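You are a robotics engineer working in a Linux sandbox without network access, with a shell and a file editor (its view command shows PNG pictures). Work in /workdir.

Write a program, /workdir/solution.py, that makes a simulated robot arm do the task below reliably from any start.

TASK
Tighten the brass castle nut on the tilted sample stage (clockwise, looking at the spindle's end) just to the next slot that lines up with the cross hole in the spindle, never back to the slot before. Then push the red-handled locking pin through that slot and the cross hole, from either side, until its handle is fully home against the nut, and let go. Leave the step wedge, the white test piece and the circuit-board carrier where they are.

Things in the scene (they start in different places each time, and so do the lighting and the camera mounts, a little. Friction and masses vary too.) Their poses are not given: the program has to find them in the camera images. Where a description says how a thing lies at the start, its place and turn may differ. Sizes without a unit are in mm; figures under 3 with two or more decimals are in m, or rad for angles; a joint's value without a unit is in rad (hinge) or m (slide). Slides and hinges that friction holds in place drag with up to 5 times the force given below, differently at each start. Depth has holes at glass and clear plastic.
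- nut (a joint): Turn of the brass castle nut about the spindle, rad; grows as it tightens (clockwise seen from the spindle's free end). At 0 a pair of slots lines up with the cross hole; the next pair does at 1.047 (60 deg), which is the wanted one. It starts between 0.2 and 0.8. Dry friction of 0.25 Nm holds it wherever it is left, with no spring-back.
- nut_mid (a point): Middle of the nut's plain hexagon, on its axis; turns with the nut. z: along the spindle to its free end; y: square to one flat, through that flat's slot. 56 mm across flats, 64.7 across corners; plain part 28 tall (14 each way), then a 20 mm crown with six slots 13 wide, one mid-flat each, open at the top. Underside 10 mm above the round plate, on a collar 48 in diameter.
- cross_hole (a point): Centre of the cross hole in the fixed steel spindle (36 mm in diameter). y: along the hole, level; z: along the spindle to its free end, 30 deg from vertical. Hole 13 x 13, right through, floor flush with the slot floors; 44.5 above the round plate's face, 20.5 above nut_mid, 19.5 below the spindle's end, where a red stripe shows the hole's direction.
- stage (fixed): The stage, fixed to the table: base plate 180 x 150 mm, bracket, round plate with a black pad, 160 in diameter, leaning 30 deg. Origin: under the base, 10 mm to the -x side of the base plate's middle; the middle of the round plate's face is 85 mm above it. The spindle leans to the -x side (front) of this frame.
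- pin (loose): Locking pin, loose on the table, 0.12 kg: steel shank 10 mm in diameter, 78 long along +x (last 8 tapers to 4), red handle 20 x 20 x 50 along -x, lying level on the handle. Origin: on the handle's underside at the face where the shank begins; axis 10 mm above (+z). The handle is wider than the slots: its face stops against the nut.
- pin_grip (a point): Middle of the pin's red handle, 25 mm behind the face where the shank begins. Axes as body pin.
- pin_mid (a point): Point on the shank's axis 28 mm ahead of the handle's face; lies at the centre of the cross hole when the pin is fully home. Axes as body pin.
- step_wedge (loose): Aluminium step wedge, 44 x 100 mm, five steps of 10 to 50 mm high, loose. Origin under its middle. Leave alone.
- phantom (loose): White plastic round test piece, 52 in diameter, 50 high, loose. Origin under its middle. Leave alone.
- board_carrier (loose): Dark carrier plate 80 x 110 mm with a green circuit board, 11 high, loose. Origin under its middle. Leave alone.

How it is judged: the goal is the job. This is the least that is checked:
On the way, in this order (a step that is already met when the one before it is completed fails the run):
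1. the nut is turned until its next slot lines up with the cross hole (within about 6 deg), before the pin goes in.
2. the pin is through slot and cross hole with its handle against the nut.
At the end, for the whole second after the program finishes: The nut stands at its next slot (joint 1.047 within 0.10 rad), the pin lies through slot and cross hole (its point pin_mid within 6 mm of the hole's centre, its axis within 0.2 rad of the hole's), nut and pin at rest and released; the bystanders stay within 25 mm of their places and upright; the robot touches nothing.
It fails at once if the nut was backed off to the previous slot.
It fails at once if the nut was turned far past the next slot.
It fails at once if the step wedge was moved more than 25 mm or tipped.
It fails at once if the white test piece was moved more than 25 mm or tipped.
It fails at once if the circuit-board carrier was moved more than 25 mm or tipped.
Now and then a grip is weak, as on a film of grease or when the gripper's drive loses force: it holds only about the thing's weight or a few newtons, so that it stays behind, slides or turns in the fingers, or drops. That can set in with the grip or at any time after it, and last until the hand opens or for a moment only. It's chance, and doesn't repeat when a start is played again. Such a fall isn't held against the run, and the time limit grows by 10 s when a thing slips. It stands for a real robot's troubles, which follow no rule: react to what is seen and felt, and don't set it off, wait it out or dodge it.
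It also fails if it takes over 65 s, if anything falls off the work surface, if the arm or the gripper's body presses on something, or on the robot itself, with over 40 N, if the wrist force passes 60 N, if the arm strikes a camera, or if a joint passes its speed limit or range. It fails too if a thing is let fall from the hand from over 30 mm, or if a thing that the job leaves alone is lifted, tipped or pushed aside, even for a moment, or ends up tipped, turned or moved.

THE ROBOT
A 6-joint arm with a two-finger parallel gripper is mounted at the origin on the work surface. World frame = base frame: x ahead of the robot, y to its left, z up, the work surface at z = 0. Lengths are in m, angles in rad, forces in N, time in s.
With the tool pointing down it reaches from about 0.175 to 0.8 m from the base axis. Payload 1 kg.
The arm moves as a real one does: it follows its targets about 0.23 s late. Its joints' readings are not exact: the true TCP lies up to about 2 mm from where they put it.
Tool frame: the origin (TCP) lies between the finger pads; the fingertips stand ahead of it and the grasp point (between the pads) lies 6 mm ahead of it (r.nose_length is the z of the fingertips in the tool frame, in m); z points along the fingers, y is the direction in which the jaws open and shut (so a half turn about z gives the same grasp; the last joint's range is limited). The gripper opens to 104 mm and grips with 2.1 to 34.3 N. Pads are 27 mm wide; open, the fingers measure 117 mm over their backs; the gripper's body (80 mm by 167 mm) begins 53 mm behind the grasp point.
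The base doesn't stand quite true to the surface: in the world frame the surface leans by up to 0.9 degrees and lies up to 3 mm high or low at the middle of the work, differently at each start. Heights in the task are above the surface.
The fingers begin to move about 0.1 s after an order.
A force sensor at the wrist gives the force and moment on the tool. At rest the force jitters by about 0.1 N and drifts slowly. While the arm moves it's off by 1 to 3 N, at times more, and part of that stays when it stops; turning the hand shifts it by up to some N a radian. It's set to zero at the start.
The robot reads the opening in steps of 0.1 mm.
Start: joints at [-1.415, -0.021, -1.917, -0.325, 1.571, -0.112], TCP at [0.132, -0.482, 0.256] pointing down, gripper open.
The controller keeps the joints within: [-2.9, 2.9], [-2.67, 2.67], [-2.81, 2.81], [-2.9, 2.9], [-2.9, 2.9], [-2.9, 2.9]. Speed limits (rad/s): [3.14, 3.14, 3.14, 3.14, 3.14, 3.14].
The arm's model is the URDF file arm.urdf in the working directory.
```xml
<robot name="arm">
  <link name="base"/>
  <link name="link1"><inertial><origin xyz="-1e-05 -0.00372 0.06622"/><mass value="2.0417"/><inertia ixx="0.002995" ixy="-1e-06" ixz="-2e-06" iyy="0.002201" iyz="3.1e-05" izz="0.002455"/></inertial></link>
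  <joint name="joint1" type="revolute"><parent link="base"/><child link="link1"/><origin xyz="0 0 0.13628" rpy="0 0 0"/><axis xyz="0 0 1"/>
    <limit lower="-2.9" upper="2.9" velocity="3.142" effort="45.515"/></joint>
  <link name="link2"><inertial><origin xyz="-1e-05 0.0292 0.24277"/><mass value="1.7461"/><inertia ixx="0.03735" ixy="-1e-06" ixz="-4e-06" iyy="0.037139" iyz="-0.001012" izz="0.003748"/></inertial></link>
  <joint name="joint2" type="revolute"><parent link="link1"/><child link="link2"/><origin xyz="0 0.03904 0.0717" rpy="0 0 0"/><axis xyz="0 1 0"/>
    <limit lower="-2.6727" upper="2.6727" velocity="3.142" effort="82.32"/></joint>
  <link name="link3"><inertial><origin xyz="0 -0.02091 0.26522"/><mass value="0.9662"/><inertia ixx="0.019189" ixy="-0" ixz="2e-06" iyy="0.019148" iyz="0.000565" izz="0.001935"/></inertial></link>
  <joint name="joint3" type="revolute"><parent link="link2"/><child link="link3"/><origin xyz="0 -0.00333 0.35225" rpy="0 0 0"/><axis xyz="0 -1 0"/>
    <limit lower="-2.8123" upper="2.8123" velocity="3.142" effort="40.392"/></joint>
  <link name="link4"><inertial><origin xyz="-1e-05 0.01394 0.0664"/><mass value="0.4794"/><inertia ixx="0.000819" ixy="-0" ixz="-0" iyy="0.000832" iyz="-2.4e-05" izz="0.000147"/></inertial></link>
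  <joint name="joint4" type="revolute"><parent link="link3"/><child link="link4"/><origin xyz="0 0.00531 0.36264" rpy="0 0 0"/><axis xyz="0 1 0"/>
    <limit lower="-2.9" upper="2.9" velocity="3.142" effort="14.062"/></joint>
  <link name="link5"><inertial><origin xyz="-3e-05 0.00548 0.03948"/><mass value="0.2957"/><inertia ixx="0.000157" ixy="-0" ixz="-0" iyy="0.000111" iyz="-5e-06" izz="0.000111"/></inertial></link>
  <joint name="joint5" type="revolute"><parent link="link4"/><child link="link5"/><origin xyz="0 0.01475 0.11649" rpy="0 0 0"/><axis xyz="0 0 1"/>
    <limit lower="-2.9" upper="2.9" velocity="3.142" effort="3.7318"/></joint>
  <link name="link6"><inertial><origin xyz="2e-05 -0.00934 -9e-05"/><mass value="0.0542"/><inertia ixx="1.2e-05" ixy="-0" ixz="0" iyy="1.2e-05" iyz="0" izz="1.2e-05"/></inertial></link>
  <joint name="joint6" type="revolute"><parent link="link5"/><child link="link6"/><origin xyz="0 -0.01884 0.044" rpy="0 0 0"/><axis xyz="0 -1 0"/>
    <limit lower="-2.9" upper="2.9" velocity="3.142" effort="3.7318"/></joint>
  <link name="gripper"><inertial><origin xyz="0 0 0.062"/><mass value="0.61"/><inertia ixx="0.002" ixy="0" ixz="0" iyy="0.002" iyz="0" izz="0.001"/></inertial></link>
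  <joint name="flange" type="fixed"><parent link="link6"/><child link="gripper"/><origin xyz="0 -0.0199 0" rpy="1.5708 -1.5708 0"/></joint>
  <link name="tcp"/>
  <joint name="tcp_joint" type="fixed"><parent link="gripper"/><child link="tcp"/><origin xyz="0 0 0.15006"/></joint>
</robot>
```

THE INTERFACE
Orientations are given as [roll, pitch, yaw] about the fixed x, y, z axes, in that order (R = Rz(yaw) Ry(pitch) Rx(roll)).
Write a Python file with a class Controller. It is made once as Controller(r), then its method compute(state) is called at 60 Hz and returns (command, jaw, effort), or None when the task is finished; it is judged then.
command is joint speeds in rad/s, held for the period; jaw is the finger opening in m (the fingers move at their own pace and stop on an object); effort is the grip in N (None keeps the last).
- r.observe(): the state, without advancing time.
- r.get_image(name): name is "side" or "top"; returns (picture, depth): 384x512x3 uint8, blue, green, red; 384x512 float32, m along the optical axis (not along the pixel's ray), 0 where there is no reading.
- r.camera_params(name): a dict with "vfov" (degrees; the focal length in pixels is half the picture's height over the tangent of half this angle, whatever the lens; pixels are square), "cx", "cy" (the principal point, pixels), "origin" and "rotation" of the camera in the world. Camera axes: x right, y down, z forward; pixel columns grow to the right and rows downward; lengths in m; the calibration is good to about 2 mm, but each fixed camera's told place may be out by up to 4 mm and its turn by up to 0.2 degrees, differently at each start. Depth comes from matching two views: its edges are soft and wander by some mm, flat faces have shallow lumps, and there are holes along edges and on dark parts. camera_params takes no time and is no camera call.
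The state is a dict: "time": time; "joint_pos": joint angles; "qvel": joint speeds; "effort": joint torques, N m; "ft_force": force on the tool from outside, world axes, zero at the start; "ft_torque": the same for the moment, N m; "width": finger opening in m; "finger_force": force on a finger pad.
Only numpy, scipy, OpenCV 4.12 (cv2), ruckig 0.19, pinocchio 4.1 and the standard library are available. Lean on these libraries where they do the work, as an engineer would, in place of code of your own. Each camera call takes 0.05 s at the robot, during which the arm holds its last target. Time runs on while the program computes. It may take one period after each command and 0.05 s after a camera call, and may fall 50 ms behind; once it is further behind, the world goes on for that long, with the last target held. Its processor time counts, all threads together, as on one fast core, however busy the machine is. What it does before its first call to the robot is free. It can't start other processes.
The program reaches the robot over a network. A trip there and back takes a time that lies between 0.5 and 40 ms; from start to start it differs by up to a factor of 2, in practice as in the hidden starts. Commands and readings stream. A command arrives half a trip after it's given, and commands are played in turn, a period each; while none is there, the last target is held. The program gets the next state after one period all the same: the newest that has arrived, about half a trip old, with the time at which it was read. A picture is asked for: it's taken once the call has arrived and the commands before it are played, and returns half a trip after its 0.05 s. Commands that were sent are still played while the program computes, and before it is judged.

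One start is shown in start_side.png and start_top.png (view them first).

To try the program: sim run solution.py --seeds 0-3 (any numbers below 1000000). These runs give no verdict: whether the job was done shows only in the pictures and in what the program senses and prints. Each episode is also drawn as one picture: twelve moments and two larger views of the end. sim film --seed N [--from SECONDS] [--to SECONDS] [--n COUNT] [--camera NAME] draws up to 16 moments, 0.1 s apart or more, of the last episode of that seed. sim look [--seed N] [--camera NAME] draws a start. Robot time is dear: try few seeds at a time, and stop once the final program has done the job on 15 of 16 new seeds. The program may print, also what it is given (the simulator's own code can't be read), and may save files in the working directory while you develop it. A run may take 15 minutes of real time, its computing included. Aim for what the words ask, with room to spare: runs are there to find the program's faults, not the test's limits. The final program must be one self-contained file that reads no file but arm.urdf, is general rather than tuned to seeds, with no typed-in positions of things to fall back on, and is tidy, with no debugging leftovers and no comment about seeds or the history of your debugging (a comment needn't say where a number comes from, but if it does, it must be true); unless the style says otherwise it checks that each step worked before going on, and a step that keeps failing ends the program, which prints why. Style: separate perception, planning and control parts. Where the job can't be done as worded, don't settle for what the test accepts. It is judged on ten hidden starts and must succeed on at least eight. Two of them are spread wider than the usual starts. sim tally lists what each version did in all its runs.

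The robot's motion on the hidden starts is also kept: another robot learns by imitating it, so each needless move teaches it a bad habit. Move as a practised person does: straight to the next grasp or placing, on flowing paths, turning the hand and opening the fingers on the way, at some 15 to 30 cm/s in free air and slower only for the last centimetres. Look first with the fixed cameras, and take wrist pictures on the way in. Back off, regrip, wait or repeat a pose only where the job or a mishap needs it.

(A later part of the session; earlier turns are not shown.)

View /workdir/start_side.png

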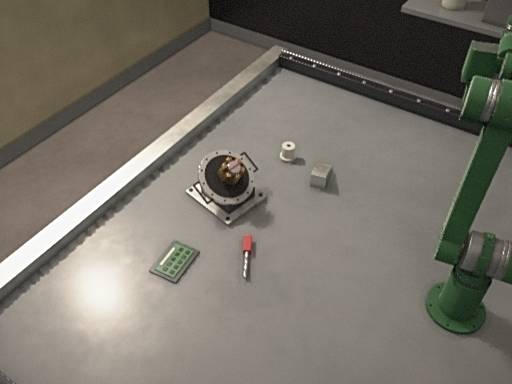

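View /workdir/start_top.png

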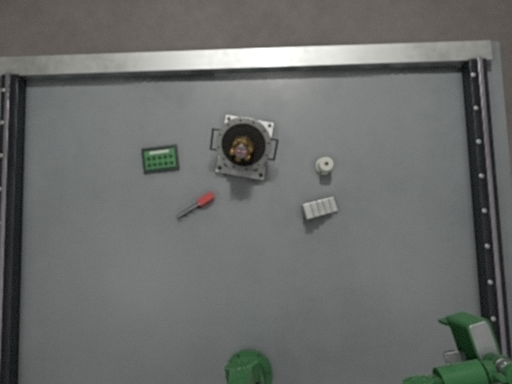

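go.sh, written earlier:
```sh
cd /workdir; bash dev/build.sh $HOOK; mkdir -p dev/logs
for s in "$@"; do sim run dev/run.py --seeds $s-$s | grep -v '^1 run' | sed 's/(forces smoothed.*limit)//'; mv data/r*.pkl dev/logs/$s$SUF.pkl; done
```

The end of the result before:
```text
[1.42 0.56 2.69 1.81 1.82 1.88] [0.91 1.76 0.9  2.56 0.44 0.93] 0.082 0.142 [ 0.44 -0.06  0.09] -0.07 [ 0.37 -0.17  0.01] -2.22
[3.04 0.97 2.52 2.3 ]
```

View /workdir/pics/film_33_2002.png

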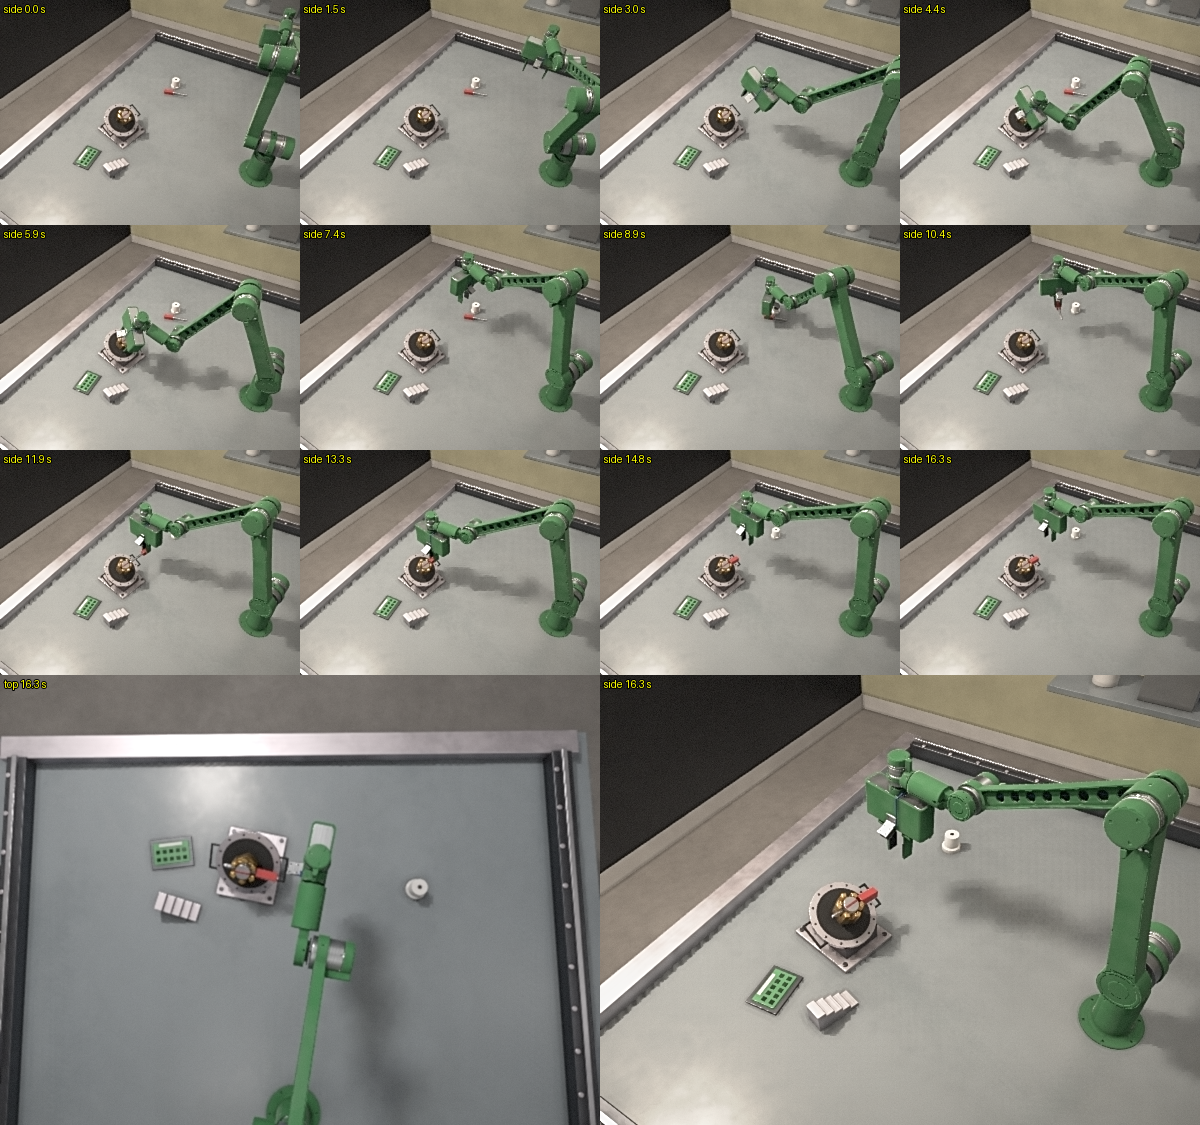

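```bash
cd /workdir; (echo "FAULTS=[dict(kind='droop',a=35)]"; cat dev/faults.py; cat <<'E'
_ins=Job.insert_pin
def ins(s,grip,side):
    if not S_.get('short'):
        S_['short']=1;print('FAULT short');yield from s.arm.move(grip.pose(pin_in_line(s.stage,side,HOME_DISTANCE+.014),s.stage.up),.04,within=.001);return
    yield from _ins(s,grip,side)
Job.insert_pin=ins
E
) > dev/hk.py; HOOK=dev/hk.py SUF=f bash dev/go.sh 109;  python3 dev/ims.py 109f
```

View /workdir/pics/a.png

```text
seed 109: ran (22.1 s, 0.1 s of it while the program computed)
  peaks : {'wrist_N': 23.25, 'joint_speed': 0.42}
  printed:
    pin [ 571. -343.   12.] [ 0.89  0.45 -0.  ] [0.   0.72] [0.99, 0.95]
    FAULT {'kind': 'droop', 'a': 35, 'done': 1}
    fitting the pin: the hand bumped into something
    pin [ 572. -347.   12.] [ 0.85  0.52 -0.  ] [0.4  0.57] [0.9]
    fitting the pin: the hand bumped into something
    pin [ 577. -349.   12.] [ 0.9   0.44 -0.  ] [0.14 0.52] [0.15, 0.94]
    fitting the pin: the hand bumped into something
    pin [ 581. -353.   12.] [ 0.93  0.37 -0.  ] [0.11 0.4 ] [0.96]
    fitting the pin: the hand bumped into something
    pin [ 586. -352.   12.] [-1.   -0.08 -0.  ] [0.4  0.07] [0.9]
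    fitting the pin: the hand bumped into something
    pin [ 593. -357.   13.] [ 0.92  0.39 -0.  ] [0.11 0.8 ] [0.99, 0.91]
    fitting the pin: the hand bumped into something
    Stopped: fitting the pin failed 6 times, last because the hand bumped into something
seed 109 drawn, picture: /workdir/pics/film_34_109.png
```

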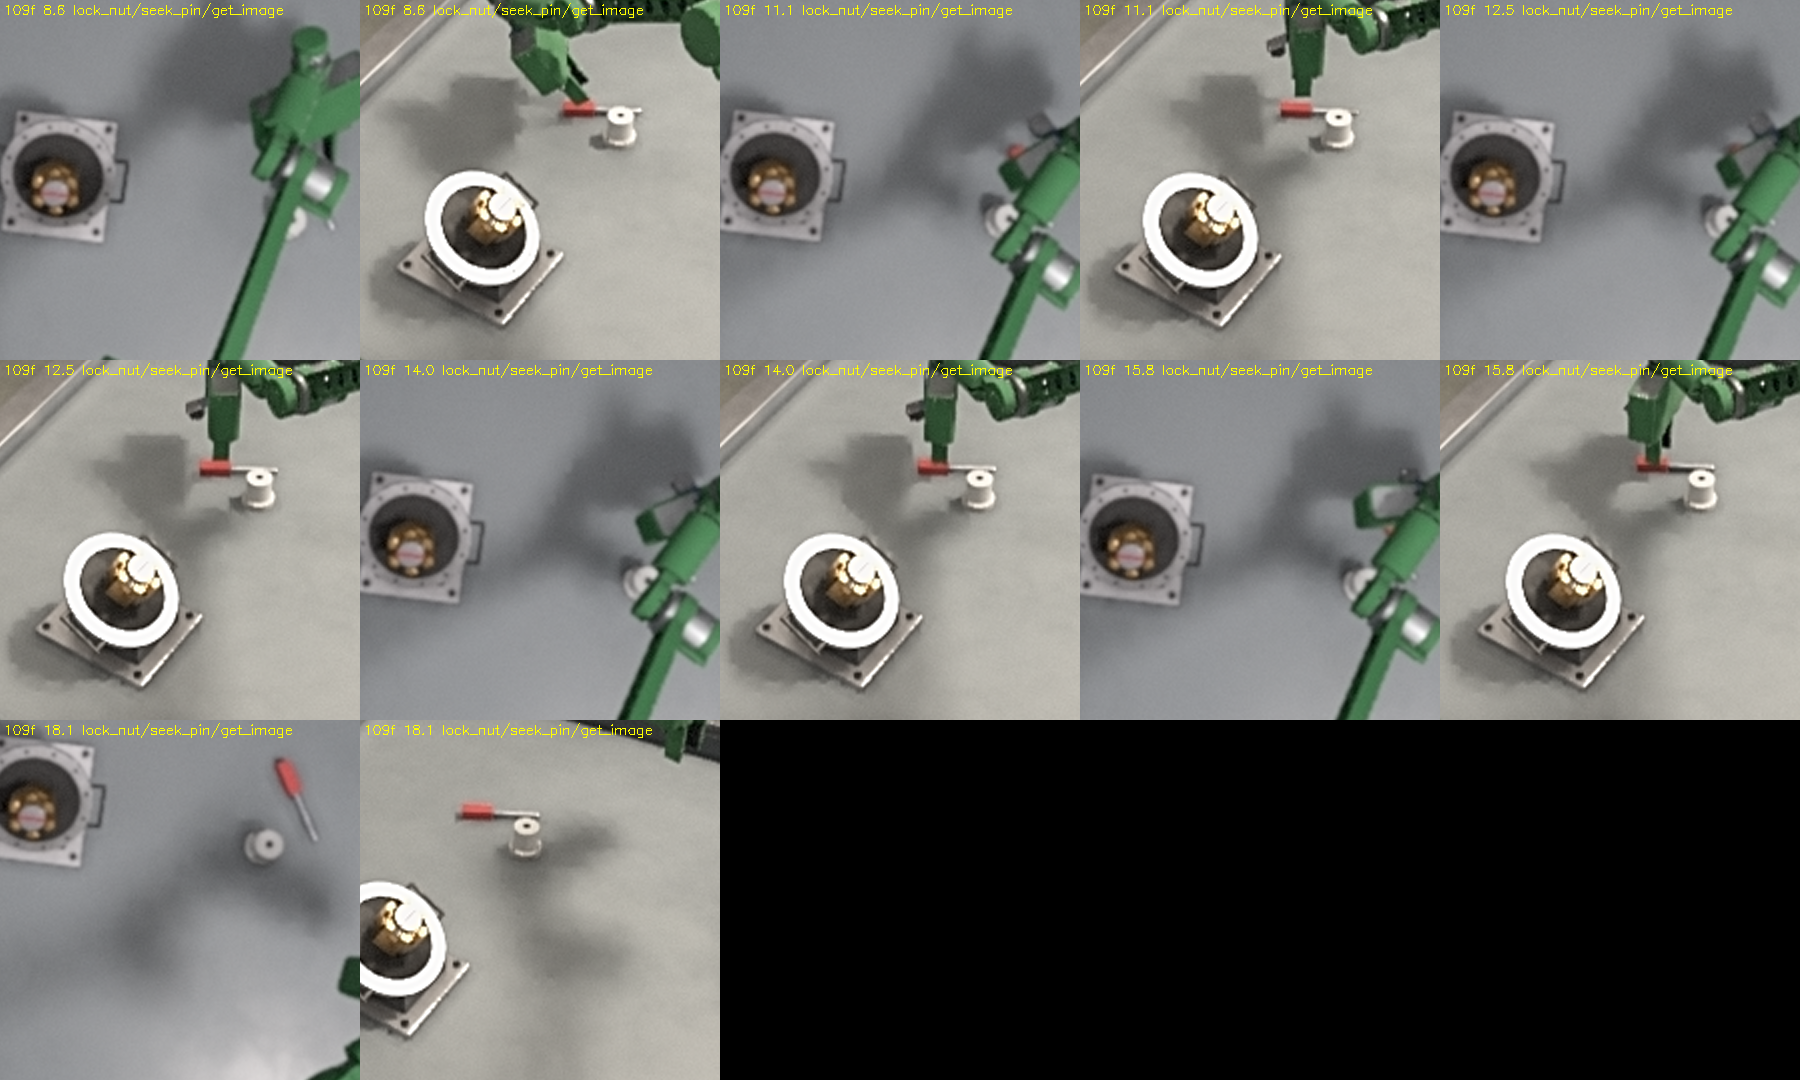

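```bash
cd /workdir; python3 dev/show.py 109f 2.5 16 pics/a.png; python3 - <<'E'
import pickle,sys
sys.path[:0]=['.','dev'];from solution import *
np.set_printoptions(precision=1,suppress=True,linewidth=200)
D=pickle.load(open('dev/logs/109f.pkl','rb'));L=D['log'];st=Stage(**D['stage'])
print(st.centre*1e3,np.degrees(st.yaw),st.up*57)
for a,b in zip(L,L[1:]):
    if b['tag'].endswith('recoil') and not a['tag'].endswith('recoil'):print(b['st']['time'],b['pose'][:3]*1e3,b['target'][:3]*1e3,st.height(b['pose'][:3]),b['force'],b['st']['ft_torque'],b['st']['width'])
for x in D['im'][:2]+D['im'][-2:]:print(x[0],(x[4]['origin']-D['params'][x[0]]['origin'])*1e3)
V=[View(Camera(D['params'][x[0]]),*x[3]) for x in D['im'][:2]];print([table_plane(v)@[.57,-.34,1] for v in V],[table_plane(v)*57 for v in V]);s=find_stage(V);print([(v.camera.origin-D['params'][n]['origin'])*1e3 for v,n in zip(V,('top','side'))]);print([find_pin([v],s).centre*1e3 for v in V])
E
```

View /workdir/pics/a.png

```text
0.00 survey | 0.02 tighten_nut/follow | 3.44 tighten_nut/close | 3.76 tighten_nut/turn_nut | 5.19 tighten_nut/open | 5.34 lock_nut/take/take_pin/follow | 8.06 lock_nut/take/take_pin/follow/recoil | 8.47 lock_nut/seek_pin/rest | 8.61 lock_nut/take/take_pin/follow | 10.44 lock_nut/take/take_pin/follow/recoil | 10.86 lock_nut/seek_pin/rest | 11.06 lock_nut/take/take_pin/follow | 11.89 lock_nut/take/take_pin/follow/recoil | 12.31 lock_nut/seek_pin/rest | 12.49 lock_nut/take/take_pin/follow | 13.39 lock_nut/take/take_pin/follow/recoil | 13.81 lock_nut/seek_pin/rest | 13.99 lock_nut/take/take_pin/follow | 15.21 lock_nut/take/take_pin/follow/recoil | 15.62 lock_nut/seek_pin/rest | 15.79 lock_nut/seek_pin/follow | 17.82 lock_nut/seek_pin/rest | 18.14 lock_nut/take/take_pin/follow | 20.38 lock_nut/take/take_pin/follow/recoil | 20.79  | 
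shift [0.0 0.0 0.0] cpu [(np.float64(0.0), 0.149), (np.float64(8.6), 0.031), (np.float64(11.1), 0.036), (np.float64(12.5), 0.026), (np.float64(14.0), 0.03), (np.float64(15.8), 0.024), (np.float64(18.1), 0.03)]
[539.9  22.   81.6] -5.513821056752144 [-0.3  0.8 57. ]
8.0583 [ 579.4 -342.7   42.7] [ 575.1 -340.6   31.4] 0.04100366246071789 [-5.5  2.9 20.2] [-0.   2.6 -0.4] 0.040014
10.4417 [ 574.  -348.5   39.3] [ 572.1 -347.4   28.7] 0.0375580428063632 [-6.9  4.2 19.7] [2.4 3.3 0.1] 0.040014
11.8917 [ 578.9 -350.5   39.5] [ 576.9 -349.1   27.3] 0.03771562646931634 [-6.5  3.9 19.5] [0.4 0.6 0. ] 0.040014
13.3917 [ 585.2 -356.2   39.8] [ 580.3 -352.9   25.6] 0.037856510730325 [-4.4  2.7 20.6] [0.9 1.2 0.1] 0.040014
15.2083 [ 592.9 -355.9   39.5] [ 586.1 -352.1   24.7] 0.03750872015094651 [-4.1  0.9 20.1] [0.8 0.7 0.1] 0.040014
20.375 [ 594.4 -357.7   38.9] [ 593.2 -356.9   29.7] 0.03692917310257589 [-7.6  4.4 19. ] [2.1 2.9 0.1] 0.040014
top [0. 0. 0.]
side [0. 0. 0.]
top [ 3.5 -1.6 -4.9]
side [-3.5  1.7 12.4]
[np.float64(0.006737390381684323), np.float64(-0.00163967847365557)] [array([ 0.3, -1. , -0.1]), array([ 0.3, -0.6, -0.4])]
[array([ 3.5, -1.6, -4.9]), array([-3.5,  1.7, 12.4])]
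[array([ 571.5, -341.9,   11.7]), array([ 572. , -347.6,   11.7])]
```

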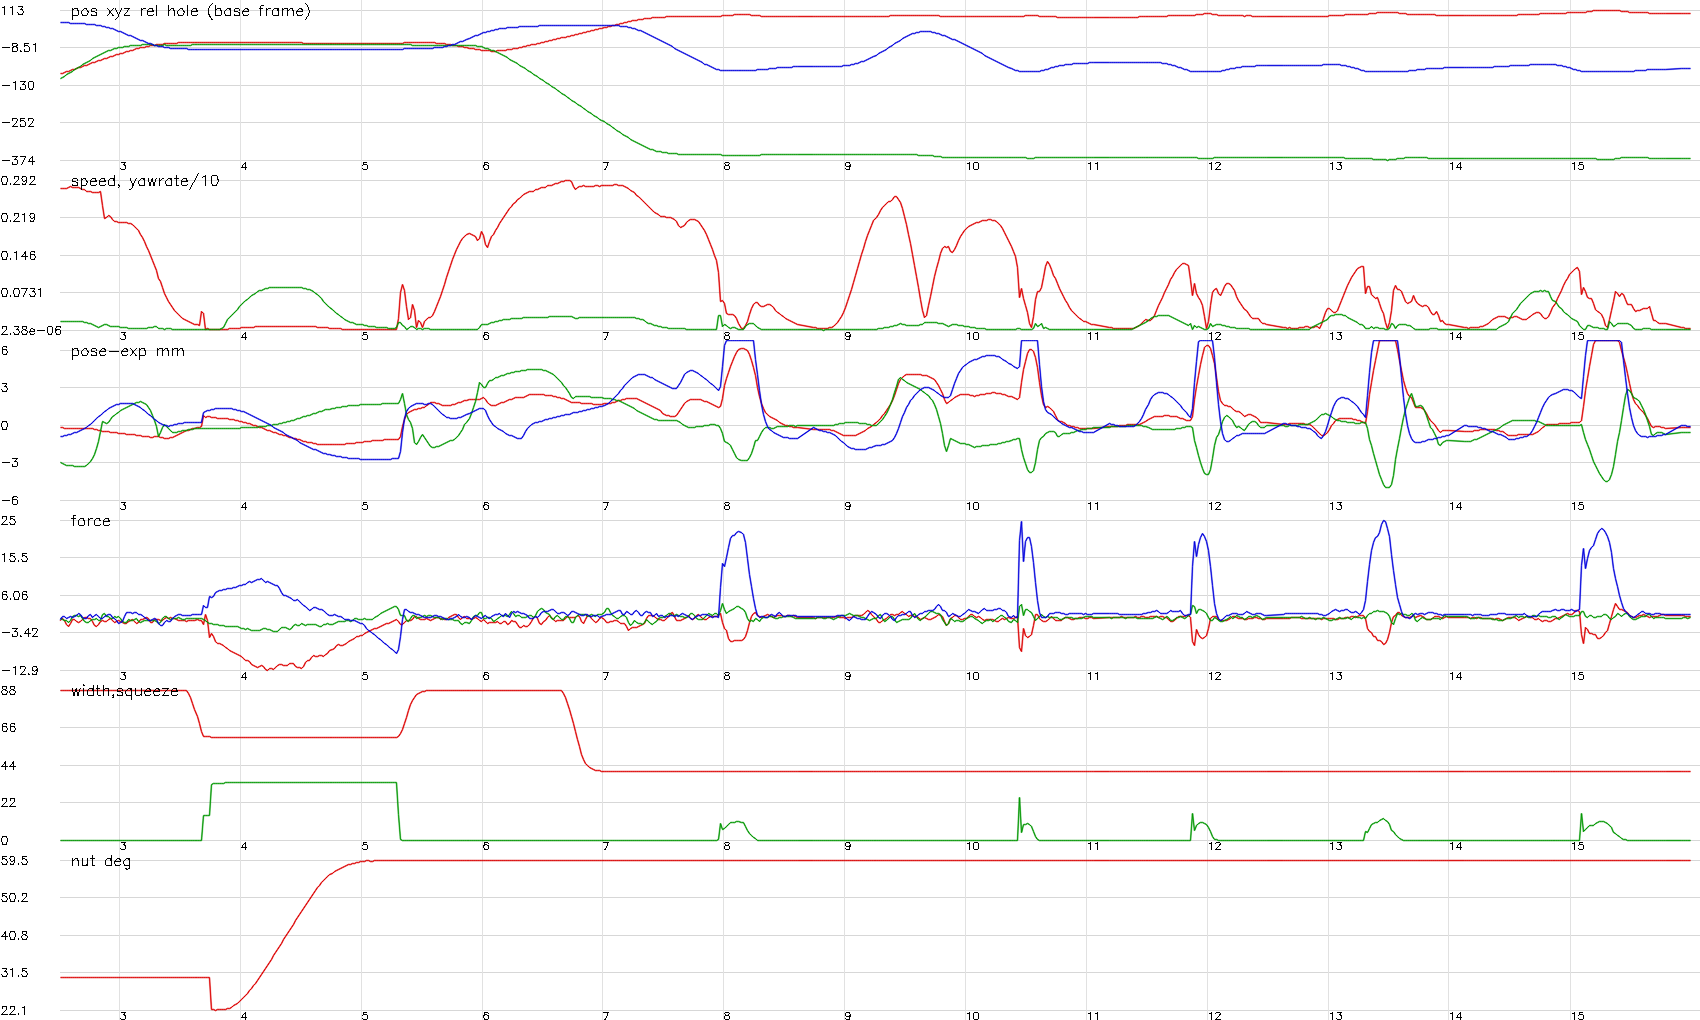

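```bash
cd /workdir; cat > dev/t10.py <<'E'
import pickle,sys
sys.path[:0]=['.','dev'];from solution import *
np.set_printoptions(precision=1,suppress=True,linewidth=200)
D=pickle.load(open('dev/logs/109f.pkl','rb'));rows=[]
for I in (D['im'][:2],D['im'][-2:]):
    V=[View(Camera(D['params'][x[0]]),*x[3]) for x in I];st=find_stage(V);print(st.centre*1e3,np.degrees(st.yaw),[np.degrees(find_nut_angle([v],st)) for v in V])
    row=[]
    for v,x in zip(V,I):
        u=v.camera.project(st.centre);k=8;im=cv2.warpAffine(x[3][0],np.array([[k,0,400-k*u[0]],[0,k,380-k*u[1]]]),(800,760),flags=cv2.INTER_CUBIC)
        d=lambda P,c:[cv2.circle(im,tuple(((p-u)*k+[400,380]).astype(int)),2,c,-1) for p in v.camera.project(P)]
        d(screw_heads(st),(0,0,255));d(v.camera.origin+pad_edge_rays(v,st,.004),(0,255,0));d(v.camera.origin+screw_rays(v,dark_spots(v),st)[1],(255,0,0));d(stripe_corners(st),(255,0,255));row.append(im)
    rows.append(np.hstack(row))
cv2.imwrite('pics/a.png',np.vstack(rows))
for l in D['log']:
    if 3.55<l['st']['time']<3.9 or 5.1<l['st']['time']<5.2:print(round(l['st']['time'],2),l['st']['width'],l['st']['finger_force'],(l['pose'][:3]-st.centre)@st.plate*1e3,np.degrees(l['pose'][5]),l['force'],l['st']['ft_torque']@st.plate)
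E
python3 dev/t10.py
```

View /workdir/pics/a.png

```text
[539.9  22.   81.6] -5.513821056752144 [np.float64(14.857839972984038), np.float64(40.36584183160547)]
[540.   21.8  81.6] -5.517303176189656 [np.float64(53.165369009306445), np.float64(22.409262647005303)]
3.56 0.087633 0.0 [-0.5 -0.4 29.3] -95.64904051383716 [-0.5  0.1  1. ] [ 0.   0.2 -0. ]
3.58 0.085878 0.0 [-0.4 -0.4 29.1] -95.65103169816413 [-0.4  0.3  0.8] [0.  0.3 0. ]
3.59 0.083304 0.0 [-0.3 -0.3 28.8] -95.65322440659251 [-0.5  0.2  0.9] [0.  0.3 0. ]
3.61 0.080028 0.0 [-0.3 -0.3 28.6] -95.65376148075839 [-0.5  0.1  1.1] [0.  0.2 0. ]
3.62 0.076401 0.0 [-0.2 -0.3 28.4] -95.65459731175629 [-0.3  0.1  1.2] [0.  0.3 0. ]
3.64 0.072306 0.0 [-0.2 -0.2 28.3] -95.65553983810658 [-0.2  0.2  1.2] [ 0.   0.2 -0. ]
3.66 0.068094 0.0 [-0.2 -0.2 28.1] -95.65708408689679 [-0.3  0.1  1.1] [0.  0.3 0. ]
3.67 0.063648 0.0 [-0.1 -0.2 28. ] -95.65769424462009 [-0.3  0.1  1. ] [0.  0.2 0. ]
3.69 0.060723 14.370788342284868 [ 1.1 -0.2 28.1] -95.63274140470294 [-1.3  0.1  3.5] [-0.   1.4  0.1]
3.71 0.060606 14.6015905123204 [ 1.  -0.2 28.2] -95.66895042111635 [ 1.  -0.4  3. ] [-0.  -0.5 -0. ]
3.73 0.060606 14.549856120720506 [ 1.1 -0.2 28.1] -95.64995520220343 [-0.5 -0.8  3. ] [-0.2  1.1  0.1]
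3.74 0.060606 14.52753173187375 [ 1.  -0.2 28.1] -95.65293306015276 [-4.8 -0.7  5.8] [-0.   0.7  0.1]
3.76 0.060254999999999996 32.63684565449694 [ 1.  -0.2 28.1] -95.64681668509515 [-3.9 -0.8  5.3] [-0.1  0.7  0.1]
3.77 0.060254999999999996 32.87543685925357 [ 1.  -0.2 28.1] -95.64142886942093 [-4.5 -0.9  5.6] [-0.1  1.   0.1]
3.79 0.060254999999999996 32.873883457468764 [ 1.  -0.2 28.1] -95.63880743219511 [-6.  -0.9  6.6] [-0.1  1.1  0.1]
3.81 0.060254999999999996 32.88703776853254 [ 1.  -0.2 28.1] -95.63976999542616 [-6.4 -0.8  7. ] [-0.1  1.1  0.1]
3.83 0.060254999999999996 32.883268031700936 [ 1.  -0.2 28.1] -95.63889485847531 [-6.4 -0.8  7.1] [-0.1  1.1  0.1]
3.84 0.060254999999999996 32.99727086952771 [ 1.  -0.2 28.1] -95.65539040172938 [-6.7 -0.9  7.2] [-0.1  1.1  0.2]
3.86 0.060254999999999996 33.2082327169428 [ 1.  -0.2 28.1] -95.68166699839566 [-7.  -1.   7.4] [-0.1  1.2  0.3]
3.88 0.060254999999999996 33.43545076133523 [ 1.  -0.2 28.1] -95.73959248251015 [-7.3 -1.   7.5] [-0.1  1.2  0.4]
3.89 0.060254999999999996 33.43644099086305 [ 1.  -0.2 28.1] -95.9086308598172 [-7.7 -1.1  7.6] [-0.1  1.3  0.4]
5.11 0.060372 33.56388798569242 [-4.2  1.2 28.2] -133.08415758722373 [-2.4  0.5 -4. ] [-0.5  0.3  0.4]
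5.12 0.060372 33.55732341746261 [-4.2  1.2 28.2] -133.13787995904903 [-2.3  0.8 -4.4] [-0.5  0.3  0.4]
5.14 0.060372 33.546827642574044 [-4.2  1.2 28.2] -133.18698824094108 [-2.   1.1 -4.9] [-0.5  0.3  0.4]
5.16 0.060372 33.54267371310698 [-4.2  1.2 28.2] -133.23335810736123 [-1.7  1.5 -5.2] [-0.5  0.2  0.4]
5.17 0.060372 33.533538172837325 [-4.2  1.2 28.2] -133.27632992684693 [-1.4  1.8 -5.6] [-0.5  0.2  0.4]
5.19 0.060372 33.52706730410773 [-4.2  1.2 28.2] -133.31801864701686 [-1.1  2.  -6.1] [-0.5  0.2  0.4]
```

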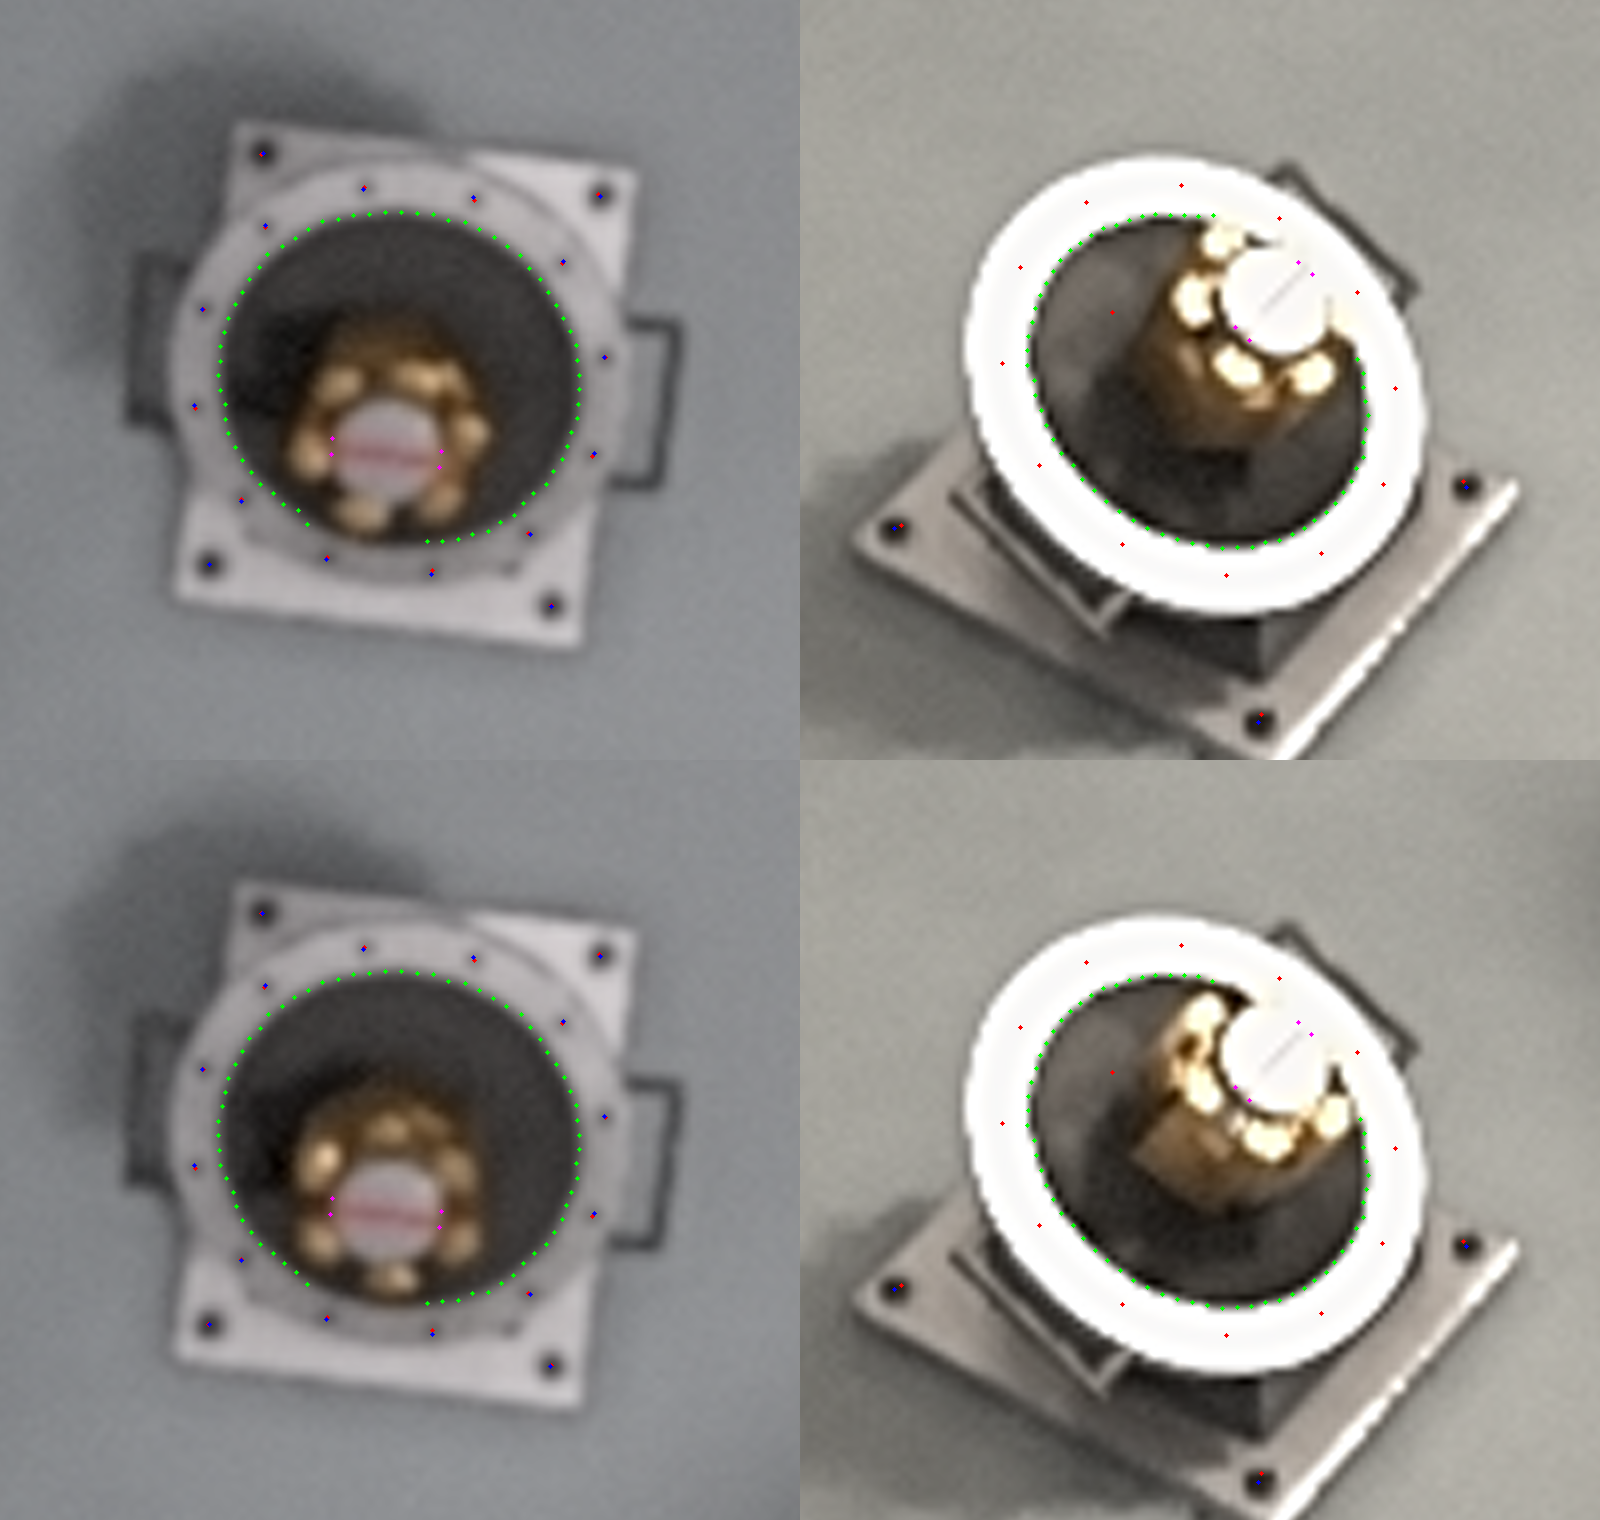

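```bash
cd /workdir; for s in 100 103 107 113 120 121 122 128 129 104 108 112; do sim run dev/grab.py --seeds $s-$s >/dev/null; mv data/g0*_*.pkl dev/s$s.pkl; done; python3 - <<'E'
import pickle,sys
sys.path[:0]=['.','dev'];from solution import *
D=pickle.load(open('dev/logs/5f.pkl','rb'));L=[l for l in D['log'] if 3.7<l['st']['time']<5.3]
for l in L[::3]:print(round(l['st']['time'],2),l['tag'][-10:],round(np.degrees(L[0]['pose'][5]-l['pose'][5]),1),round(l['st']['width']*1e3,1),round(l['st']['finger_force'],1),round(np.degrees(nut_slack(l['st']['width'])),1))
E
```

```text
3.71 _nut/close 0.0 55.9 15.0 0.0
3.76 t/turn_nut 0.0 55.9 34.0 0.0
3.81 t/turn_nut 0.0 55.9 34.0 0.0
3.86 t/turn_nut 0.0 55.9 34.0 0.0
3.91 t/turn_nut 0.0 55.9 34.0 0.0
3.96 t/turn_nut 0.0 55.9 34.0 0.0
4.01 t/turn_nut 0.3 55.9 34.0 0.0
4.06 t/turn_nut 1.8 56.5 2.0 0.9
4.11 t/turn_nut 3.0 57.1 2.1 2.0
4.16 t/turn_nut 4.6 57.8 2.2 3.4
4.21 t/turn_nut 6.4 58.6 2.2 4.9
4.26 t/turn_nut 8.5 59.4 2.3 6.4
4.31 t/turn_nut 10.8 60.4 2.4 8.5
4.36 op_turning 13.0 60.5 33.7 8.7
4.41 op_turning 15.7 60.5 34.6 8.7
4.46 op_turning 18.1 61.0 16.8 9.9
4.51 op_turning 20.1 68.4 0.0 30.0
4.56 op_turning 20.3 77.1 0.0 30.0
4.61 op_turning 19.0 80.3 0.0 30.0
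4.66 ove/follow 16.7 81.4 0.0 30.0
4.71 ove/follow 13.6 81.8 0.0 30.0
4.76 ove/follow 10.6 81.9 0.0 30.0
4.81 _nut/close 8.2 82.0 0.0 30.0
4.86 _nut/close 6.4 82.0 0.0 30.0
4.91 _nut/close 5.1 82.0 0.0 30.0
4.96 _nut/close 4.2 77.3 0.0 30.0
5.01 _nut/close 3.5 66.3 0.0 30.0
5.06 _nut/close 3.5 56.5 15.1 0.9
5.11 _nut/close 3.3 56.5 15.1 0.9
5.16 t/turn_nut 3.3 56.4 34.2 0.6
5.21 t/turn_nut 3.0 56.4 34.1 0.6
5.26 t/turn_nut 2.9 56.4 34.1 0.6
```

```bash
cd /workdir; wc -l dev/p*.py; cat dev/p0_head.py dev/p1_perc.py
```

```bash
cd /workdir; cat dev/p2_pin.py dev/p3_plan.py
```

```bash
cd /workdir; cat dev/p4_ctrl.py
```

```text
   79 dev/p0_head.py
  286 dev/p1_perc.py
  211 dev/p2_pin.py
  355 dev/p3_plan.py
  503 dev/p4_ctrl.py
   12 dev/pins.py
   21 dev/plane.py
   13 dev/plot.py
 1480 total
"""Turn a castle nut to its next slot and lock it with the pin.

Perception  finds table, stage, nut and pin in the two fixed cameras.
Planning    chooses grips and lays out flowing paths for the hand.
Control     follows the paths, yields to contact and runs the job step by step.
"""
import itertools
from collections import deque
from dataclasses import dataclass, replace

import cv2
import numpy as np
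import pinocchio
import ruckig
from scipy.optimize import least_squares
from scipy.signal import lfilter
from scipy.spatial.transform import Rotation

cv2.setNumThreads(1)

DT = 1 / 60
EX, EY, EZ = np.eye(3)

# Stage. Heights are along the spindle, from the round plate's face.
LEAN = np.radians(30)
PLATE_HEIGHT = 0.085
PLATE_RADIUS = 0.080
PAD_RADIUS = 0.0626
PAD_HEIGHT = 0.0025
HOLE_HEIGHT = 0.0445
SPINDLE_HEIGHT = 0.064
SPINDLE_RADIUS = 0.018
BASE_PLATE = np.array([[-0.080, -0.075, 0.0], [0.100, 0.075, 0.014]])
CARRY_HANDLES = np.array([[-0.034, -0.097, -0.012], [0.034, 0.097, -0.002]])
RING_SCREWS = np.array([[0.072 * np.cos(a), 0.072 * np.sin(a), 0.003]
                        for a in np.radians(np.arange(15, 360, 30))])
BASE_BOLTS = np.array([[0.010 + x, y, 0.0165 - PLATE_HEIGHT]
                       for x in (-0.0766, 0.0766) for y in (-0.0627, 0.0627)])

# Nut
SLOT_PITCH = np.pi / 3
NUT_FLATS = 0.056
NUT_RADIUS = 0.0324
NUT_TOP = 0.058
TOOTH_CIRCLE = 0.026

# Pin. Its reference point is the middle of the handle.
HANDLE_WIDTH = 0.020
HANDLE_LENGTH = 0.050
SHANK_WIDTH = 0.010
SHANK_LENGTH = 0.078
TIP_AHEAD = HANDLE_LENGTH / 2 + SHANK_LENGTH
HOME_DISTANCE = (HANDLE_LENGTH + NUT_FLATS) / 2


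class JobFailed(Exception):
    """A step cannot be done or keeps failing."""


class Mishap(Exception):
    """A step did not work and may be tried again."""


def turn(axis, angle):
    return pinocchio.exp3(axis * float(angle))


def wrap(angle, period=2 * np.pi):
    return (angle + period / 2) % period - period / 2


def unit(vector):
    return vector / np.linalg.norm(vector)


def grid(*axes):
    return np.stack(np.meshgrid(*axes, indexing="ij"), axis=-1).reshape(-1, len(axes))


# ------------------------------------------------------------------ perception

HANDLE_CORNERS = grid(*[(-0.5, 0.5)] * 3) * [HANDLE_LENGTH, HANDLE_WIDTH, HANDLE_WIDTH]


class Camera:
    """Pinhole model of a fixed camera; its origin is refined as the job goes on."""

    def __init__(self, params):
        self.focal = 192 / np.tan(np.radians(params["vfov"]) / 2)
        self.centre = np.array([params["cx"], params["cy"]])
        self.origin = np.array(params["origin"], float)
        self.rotation = Rotation.from_euler("xyz", params["rotation"]).as_matrix()

    def project(self, points):
        local = (points - self.origin) @ self.rotation
        return local[..., :2] / local[..., 2:] * self.focal + self.centre

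    def rays(self, pixels):
        """World directions through the pixels, scaled to unit depth."""
        flat = (pixels - self.centre) / self.focal
        return flat @ self.rotation[:, :2].T + self.rotation[:, 2]


class View:
    """One picture with its depth and its colour maps."""

    def __init__(self, camera, picture, depth):
        self.camera, self.depth = camera, depth
        blue, green, red = cv2.split(picture.astype(np.float32))
        self.grey = (blue + green + red) / 3
        self.brass = (red + green) / 2 - blue
        self.green = (green - np.maximum(red, blue)) / (green + 10)
        self.red = red - green - np.maximum(green - blue, 0)
        self.is_red = self.red > 0.25 * red + 5

    def sample(self, image, points):
        """Values of an image at a 2-D array of world points."""
        pixels = self.camera.project(points).astype(np.float32)
        return cv2.remap(image, pixels, None, cv2.INTER_CUBIC, borderMode=cv2.BORDER_REPLICATE)

    def log_grey(self, points):
        return np.log(np.maximum(self.sample(self.grey, points), 0) + 10)

    def hidden(self, points):
        """Which points have something well in front of them, as a 2-D array of flags."""
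        pixels = self.camera.project(points).astype(np.float32)
        depth = cv2.remap(self.depth, pixels, None, cv2.INTER_NEAREST)
        expected = (points - self.camera.origin) @ self.camera.rotation[:, 2]
        return ((depth > 0) & (depth < expected - 0.045)) | (self.sample(self.green, points) > 0.12)

    def cloud(self, step=1):
        """World points of the depth readings, and their rows and columns."""
        rows, cols = np.nonzero(self.depth[::step, ::step] > 0)
        rows, cols = rows * step, cols * step
        rays = self.camera.rays(np.c_[cols, rows])
        return self.camera.origin + rays * self.depth[rows, cols, None], (rows, cols)


@dataclass
class Stage:
    """Middle of the round plate's face, the table's lean and the stage's turn on it."""
    centre: np.ndarray
    table: np.ndarray
    yaw: float

    @property
    def base(self):
        return self.table @ turn(EZ, self.yaw)

    @property
    def plate(self):
        """Columns: up the slope, along the cross hole, along the spindle."""
        return self.base @ turn(EY, -LEAN)

    @property
    def up(self):
        return self.table[:, 2]

    def on_spindle(self, height):
        return self.centre + self.plate[:, 2] * height

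    def height(self, points):
        """Height above the table."""
        return (points - self.centre) @ self.up + PLATE_HEIGHT


@dataclass
class Pin:
    """Middle of the handle and the direction of the shank."""
    centre: np.ndarray
    axis: np.ndarray

    def frame(self, up):
        """Columns: along the shank, level to its left, upwards."""
        left = unit(np.cross(up, self.axis))
        return np.c_[self.axis, left, np.cross(self.axis, left)]

    def distance(self, points):
        """Distance of points from the pin's centre line."""
        along = np.clip((points - self.centre) @ self.axis, -HANDLE_LENGTH / 2, TIP_AHEAD)
        return np.linalg.norm(points - self.centre - along[:, None] * self.axis, axis=1)


def pin_in_line(stage, side, distance):
    """The pin on the cross hole's line, its handle's middle this far out on the given side."""
    outward = stage.plate[:, 1] * side
    return Pin(stage.on_spindle(HOLE_HEIGHT) + outward * distance, -outward)


def laid_flat(stage, pin):
    """The pin as it lies once it is let down onto the table."""
    return Pin(pin.centre + stage.up * (HANDLE_WIDTH / 2 - stage.height(pin.centre)),
               unit(pin.axis - stage.up * (pin.axis @ stage.up)))


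def side_entered(stage, pin):
    """The side from which the pin sits in the cross hole, or 0 if it does not."""
    across, out, over = (pin.centre - stage.on_spindle(HOLE_HEIGHT)) @ stage.plate
    return int(np.sign(out)) if np.hypot(across, over) < 0.018 and abs(out) < TIP_AHEAD + 0.01 else 0


def in_work_area(points):
    return (points[:, 0] > 0.12) & (points[:, 0] < 0.80) & (np.abs(points[:, 1]) < 0.56)


def meet_plane(origin, rays, point, normal):
    return origin + rays * (((point - origin) @ normal) / (rays @ normal))[..., None]


def table_plane(view):
    """The table as this camera's depth has it: z = (x, y, 1) @ plane."""
    points, _ = view.cloud(step=3)
    points = points[in_work_area(points) & (np.abs(points[:, 2]) < 0.03)]
    terms = np.c_[points[:, :2], np.ones(len(points))]
    near = np.ones(len(points), bool)
    for band in (0.012, 0.008, 0.008, 0.008):
        plane = np.linalg.lstsq(terms[near], points[near, 2], rcond=None)[0]
        near = np.abs(terms @ plane - points[:, 2]) < band
    return plane


def find_table(views):
    """The table's lean as a rotation."""
    along_x, along_y, _ = np.mean([table_plane(view) for view in views], axis=0)
    return pinocchio.exp3(np.array([along_y, -along_x, 0.0]))


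def rough_stage(top, table):
    """The stage to within a centimetre: brass high above the table, on a sloping plate."""
    points, pixels = top.cloud()
    raised = (points[:, 0] > 0.2) & (np.abs(points[:, 1]) < 0.5) & (points[:, 2] < 0.18)
    brass = (raised & (points[:, 2] > 0.10) & (top.brass[pixels] > 0.3 * top.grey[pixels])
             & (top.green[pixels] < 0))
    if brass.sum() < 30:
        raise Mishap("the nut is not to be seen")
    nut = np.median(points[brass], axis=0)
    spread = np.linalg.norm(points[:, :2] - nut[:2], axis=1)
    face = points[(spread > 0.04) & (spread < 0.075) & (points[:, 2] > 0.035)]

    def off_plane(x):
        return (face - nut) @ Stage(nut, table, x[0]).plate[:, 2] + x[1]

    facing = np.arctan2(nut[1], nut[0])
    yaw, lift = least_squares(off_plane, [facing, 0.045], loss="cauchy", f_scale=0.004,
                              x_scale=[1, 0.05]).x
    stage = Stage(nut, table, yaw)
    # From above, more brass shows on the nut's uphill side.
    stage.centre = stage.on_spindle(-lift) - stage.plate[:, 0] * 0.012
    return stage


def behind_nut(camera, stage, points):
    """Which points of the plate the nut hides from the camera."""
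    ends = camera.project(np.array([stage.on_spindle(h) for h in np.linspace(0.01, NUT_TOP, 6)]))
    gaps = np.linalg.norm(camera.project(points)[:, None] - ends, axis=2).min(axis=1)
    return gaps < 0.036 * camera.focal / np.linalg.norm(stage.centre - camera.origin)


def pad_edge_rays(view, stage, band):
    """Rays to the edge of the black pad, sought within a band round its expected place."""
    angles = np.linspace(0, 2 * np.pi, 72, endpoint=False)
    spokes = np.c_[np.cos(angles), np.sin(angles)] @ stage.plate[:, :2].T
    spokes = spokes[~behind_nut(view.camera, stage, stage.centre + spokes * PAD_RADIUS)]
    radii = PAD_RADIUS + np.arange(-band, band, 0.0004)
    points = stage.on_spindle(PAD_HEIGHT) + spokes[:, None] * radii[:, None]
    grey = cv2.GaussianBlur(view.sample(view.grey, points), (9, 1), 2.0)
    rise = np.gradient(grey, axis=1) - 0.1 * np.maximum(view.sample(view.brass, points) - 20, 0)
    return points[np.arange(len(points)), rise.argmax(axis=1)] - view.camera.origin


def screw_heads(stage):
    return stage.centre + np.vstack([RING_SCREWS @ stage.plate.T, BASE_BOLTS @ stage.base.T])


def screws_in_sight(camera, stage):
    heads = screw_heads(stage)
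    through = meet_plane(camera.origin, heads - camera.origin, stage.centre, stage.plate[:, 2])
    clear = np.linalg.norm(through - stage.centre, axis=1) > PLATE_RADIUS + 0.008
    clear[:len(RING_SCREWS)] = True
    return clear & ~behind_nut(camera, stage, heads)


def dark_spots(view):
    """Strength of small dark dots, such as screw heads; edges and lines score nothing."""
    level = cv2.GaussianBlur(np.log(view.grey + 10), (0, 0), 0.9)
    xx, yy, xy = (cv2.Sobel(level, -1, *order) for order in ((2, 0), (0, 2), (1, 1)))
    return np.maximum((xx + yy) / 2 - np.hypot((xx - yy) / 2, xy), 0)


def screw_rays(view, spots, stage):
    """Indices of the screw heads found near their expected places, and rays to them."""
    chosen = np.flatnonzero(screws_in_sight(view.camera, stage))
    window = grid(*[np.linspace(-2, 2, 17)] * 2)
    pixels = view.camera.project(screw_heads(stage)[chosen])[:, None] + window
    strength = cv2.remap(spots, pixels.astype(np.float32), None, cv2.INTER_CUBIC)
    peak = strength.max(axis=1, keepdims=True)
    weight = np.maximum(strength - peak / 2, 0) + 1e-9
    middles = (pixels * weight[..., None]).sum(axis=1) / weight.sum(axis=1, keepdims=True)
    found = peak[:, 0] > 0.03
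    return chosen[found], view.camera.rays(middles[found])


def adjust_stage(views, stage, edges, screws, told):
    """Fit the stage and the cameras' origins to the rays, within the known tolerances."""
    def residuals(x):
        trial = Stage(x[:3], stage.table, x[3])
        normal, pad, heads = trial.plate[:, 2], trial.on_spindle(PAD_HEIGHT), screw_heads(trial)
        table_middle = np.array([0.5, 0.0, 0.0])
        parts = [[trial.height(table_middle) / 0.002]]
        for origin, given, edge, (index, rays) in zip(x[4:].reshape(-1, 3), told, edges, screws):
            rim = meet_plane(origin, edge, pad, normal) - pad
            misses = np.cross(heads[index] - origin, rays) / np.linalg.norm(rays, axis=1)[:, None]
            errors = np.r_[(np.linalg.norm(rim, axis=1) - PAD_RADIUS) / 0.001, misses.ravel() / 0.0005]
            parts += [errors / (1 + errors ** 2 / 4) ** 0.3, (origin - given) / 0.003]
        return np.concatenate(parts)

    start = np.r_[stage.centre, stage.yaw, np.ravel([view.camera.origin for view in views])]
    fit = least_squares(residuals, start, method="lm", xtol=1e-5, ftol=1e-4).x
    for view, origin in zip(views, fit[4:].reshape(-1, 3)):
        view.camera.origin = origin
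    return Stage(fit[:3], stage.table, fit[3])


def find_stage(views):
    """The stage's pose from its pad and screws. Also brings both cameras to agree on it."""
    stage = rough_stage(views[0], find_table(views))
    told = [view.camera.origin for view in views]
    spots = [dark_spots(view) for view in views]

    def screw_score(yaw):
        heads = screw_heads(Stage(stage.centre, stage.table, yaw))
        return sum(np.sqrt(np.maximum(view.sample(image, heads[None, seen]), 0)).sum()
                   for view, image, seen in zip(views, spots, in_sight))

    screws = [(np.zeros(0, int), np.zeros((0, 3)))] * len(views)
    for band in (0.018, 0.010):
        edges = [pad_edge_rays(view, stage, band) for view in views]
        stage = adjust_stage(views, stage, edges, screws, told)
    in_sight = [screws_in_sight(view.camera, stage) for view in views]
    stage.yaw = max(stage.yaw + np.radians(np.arange(-12, 12.1, 0.75)), key=screw_score)
    for band in (0.005, 0.004):
        edges = [pad_edge_rays(view, stage, band) for view in views]
        screws = [screw_rays(view, image, stage) for view, image in zip(views, spots)]
        stage = adjust_stage(views, stage, edges, screws, told)
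    if sum(len(index) for index, _ in screws) < 8:
        raise Mishap("too few of the stage's screws are to be seen")
    return stage


def find_nut_angle(views, stage):
    """The nut's clockwise turn past a slot that lines up, from 0 to one pitch; None if hidden.

    It is the phase of the sixth harmonic of the brass round the tops of the teeth.
    """
    angles = np.linspace(0, 2 * np.pi, 120, endpoint=False)
    spokes = np.c_[np.cos(angles), np.sin(angles)] @ stage.plate[:, :2].T
    radii = TOOTH_CIRCLE + np.array([-0.002, 0, 0.002])
    points = stage.on_spindle(NUT_TOP) + spokes * radii[:, None, None]
    rings = [np.sqrt(np.maximum(view.sample(view.brass, points).mean(axis=0), 1))
             for view in views if view.hidden(points).mean() < 0.03]
    if not rings:
        return None
    return np.angle(sum(ring / ring.mean() for ring in rings) @ np.exp(-6j * angles)) / 6 % SLOT_PITCH
```

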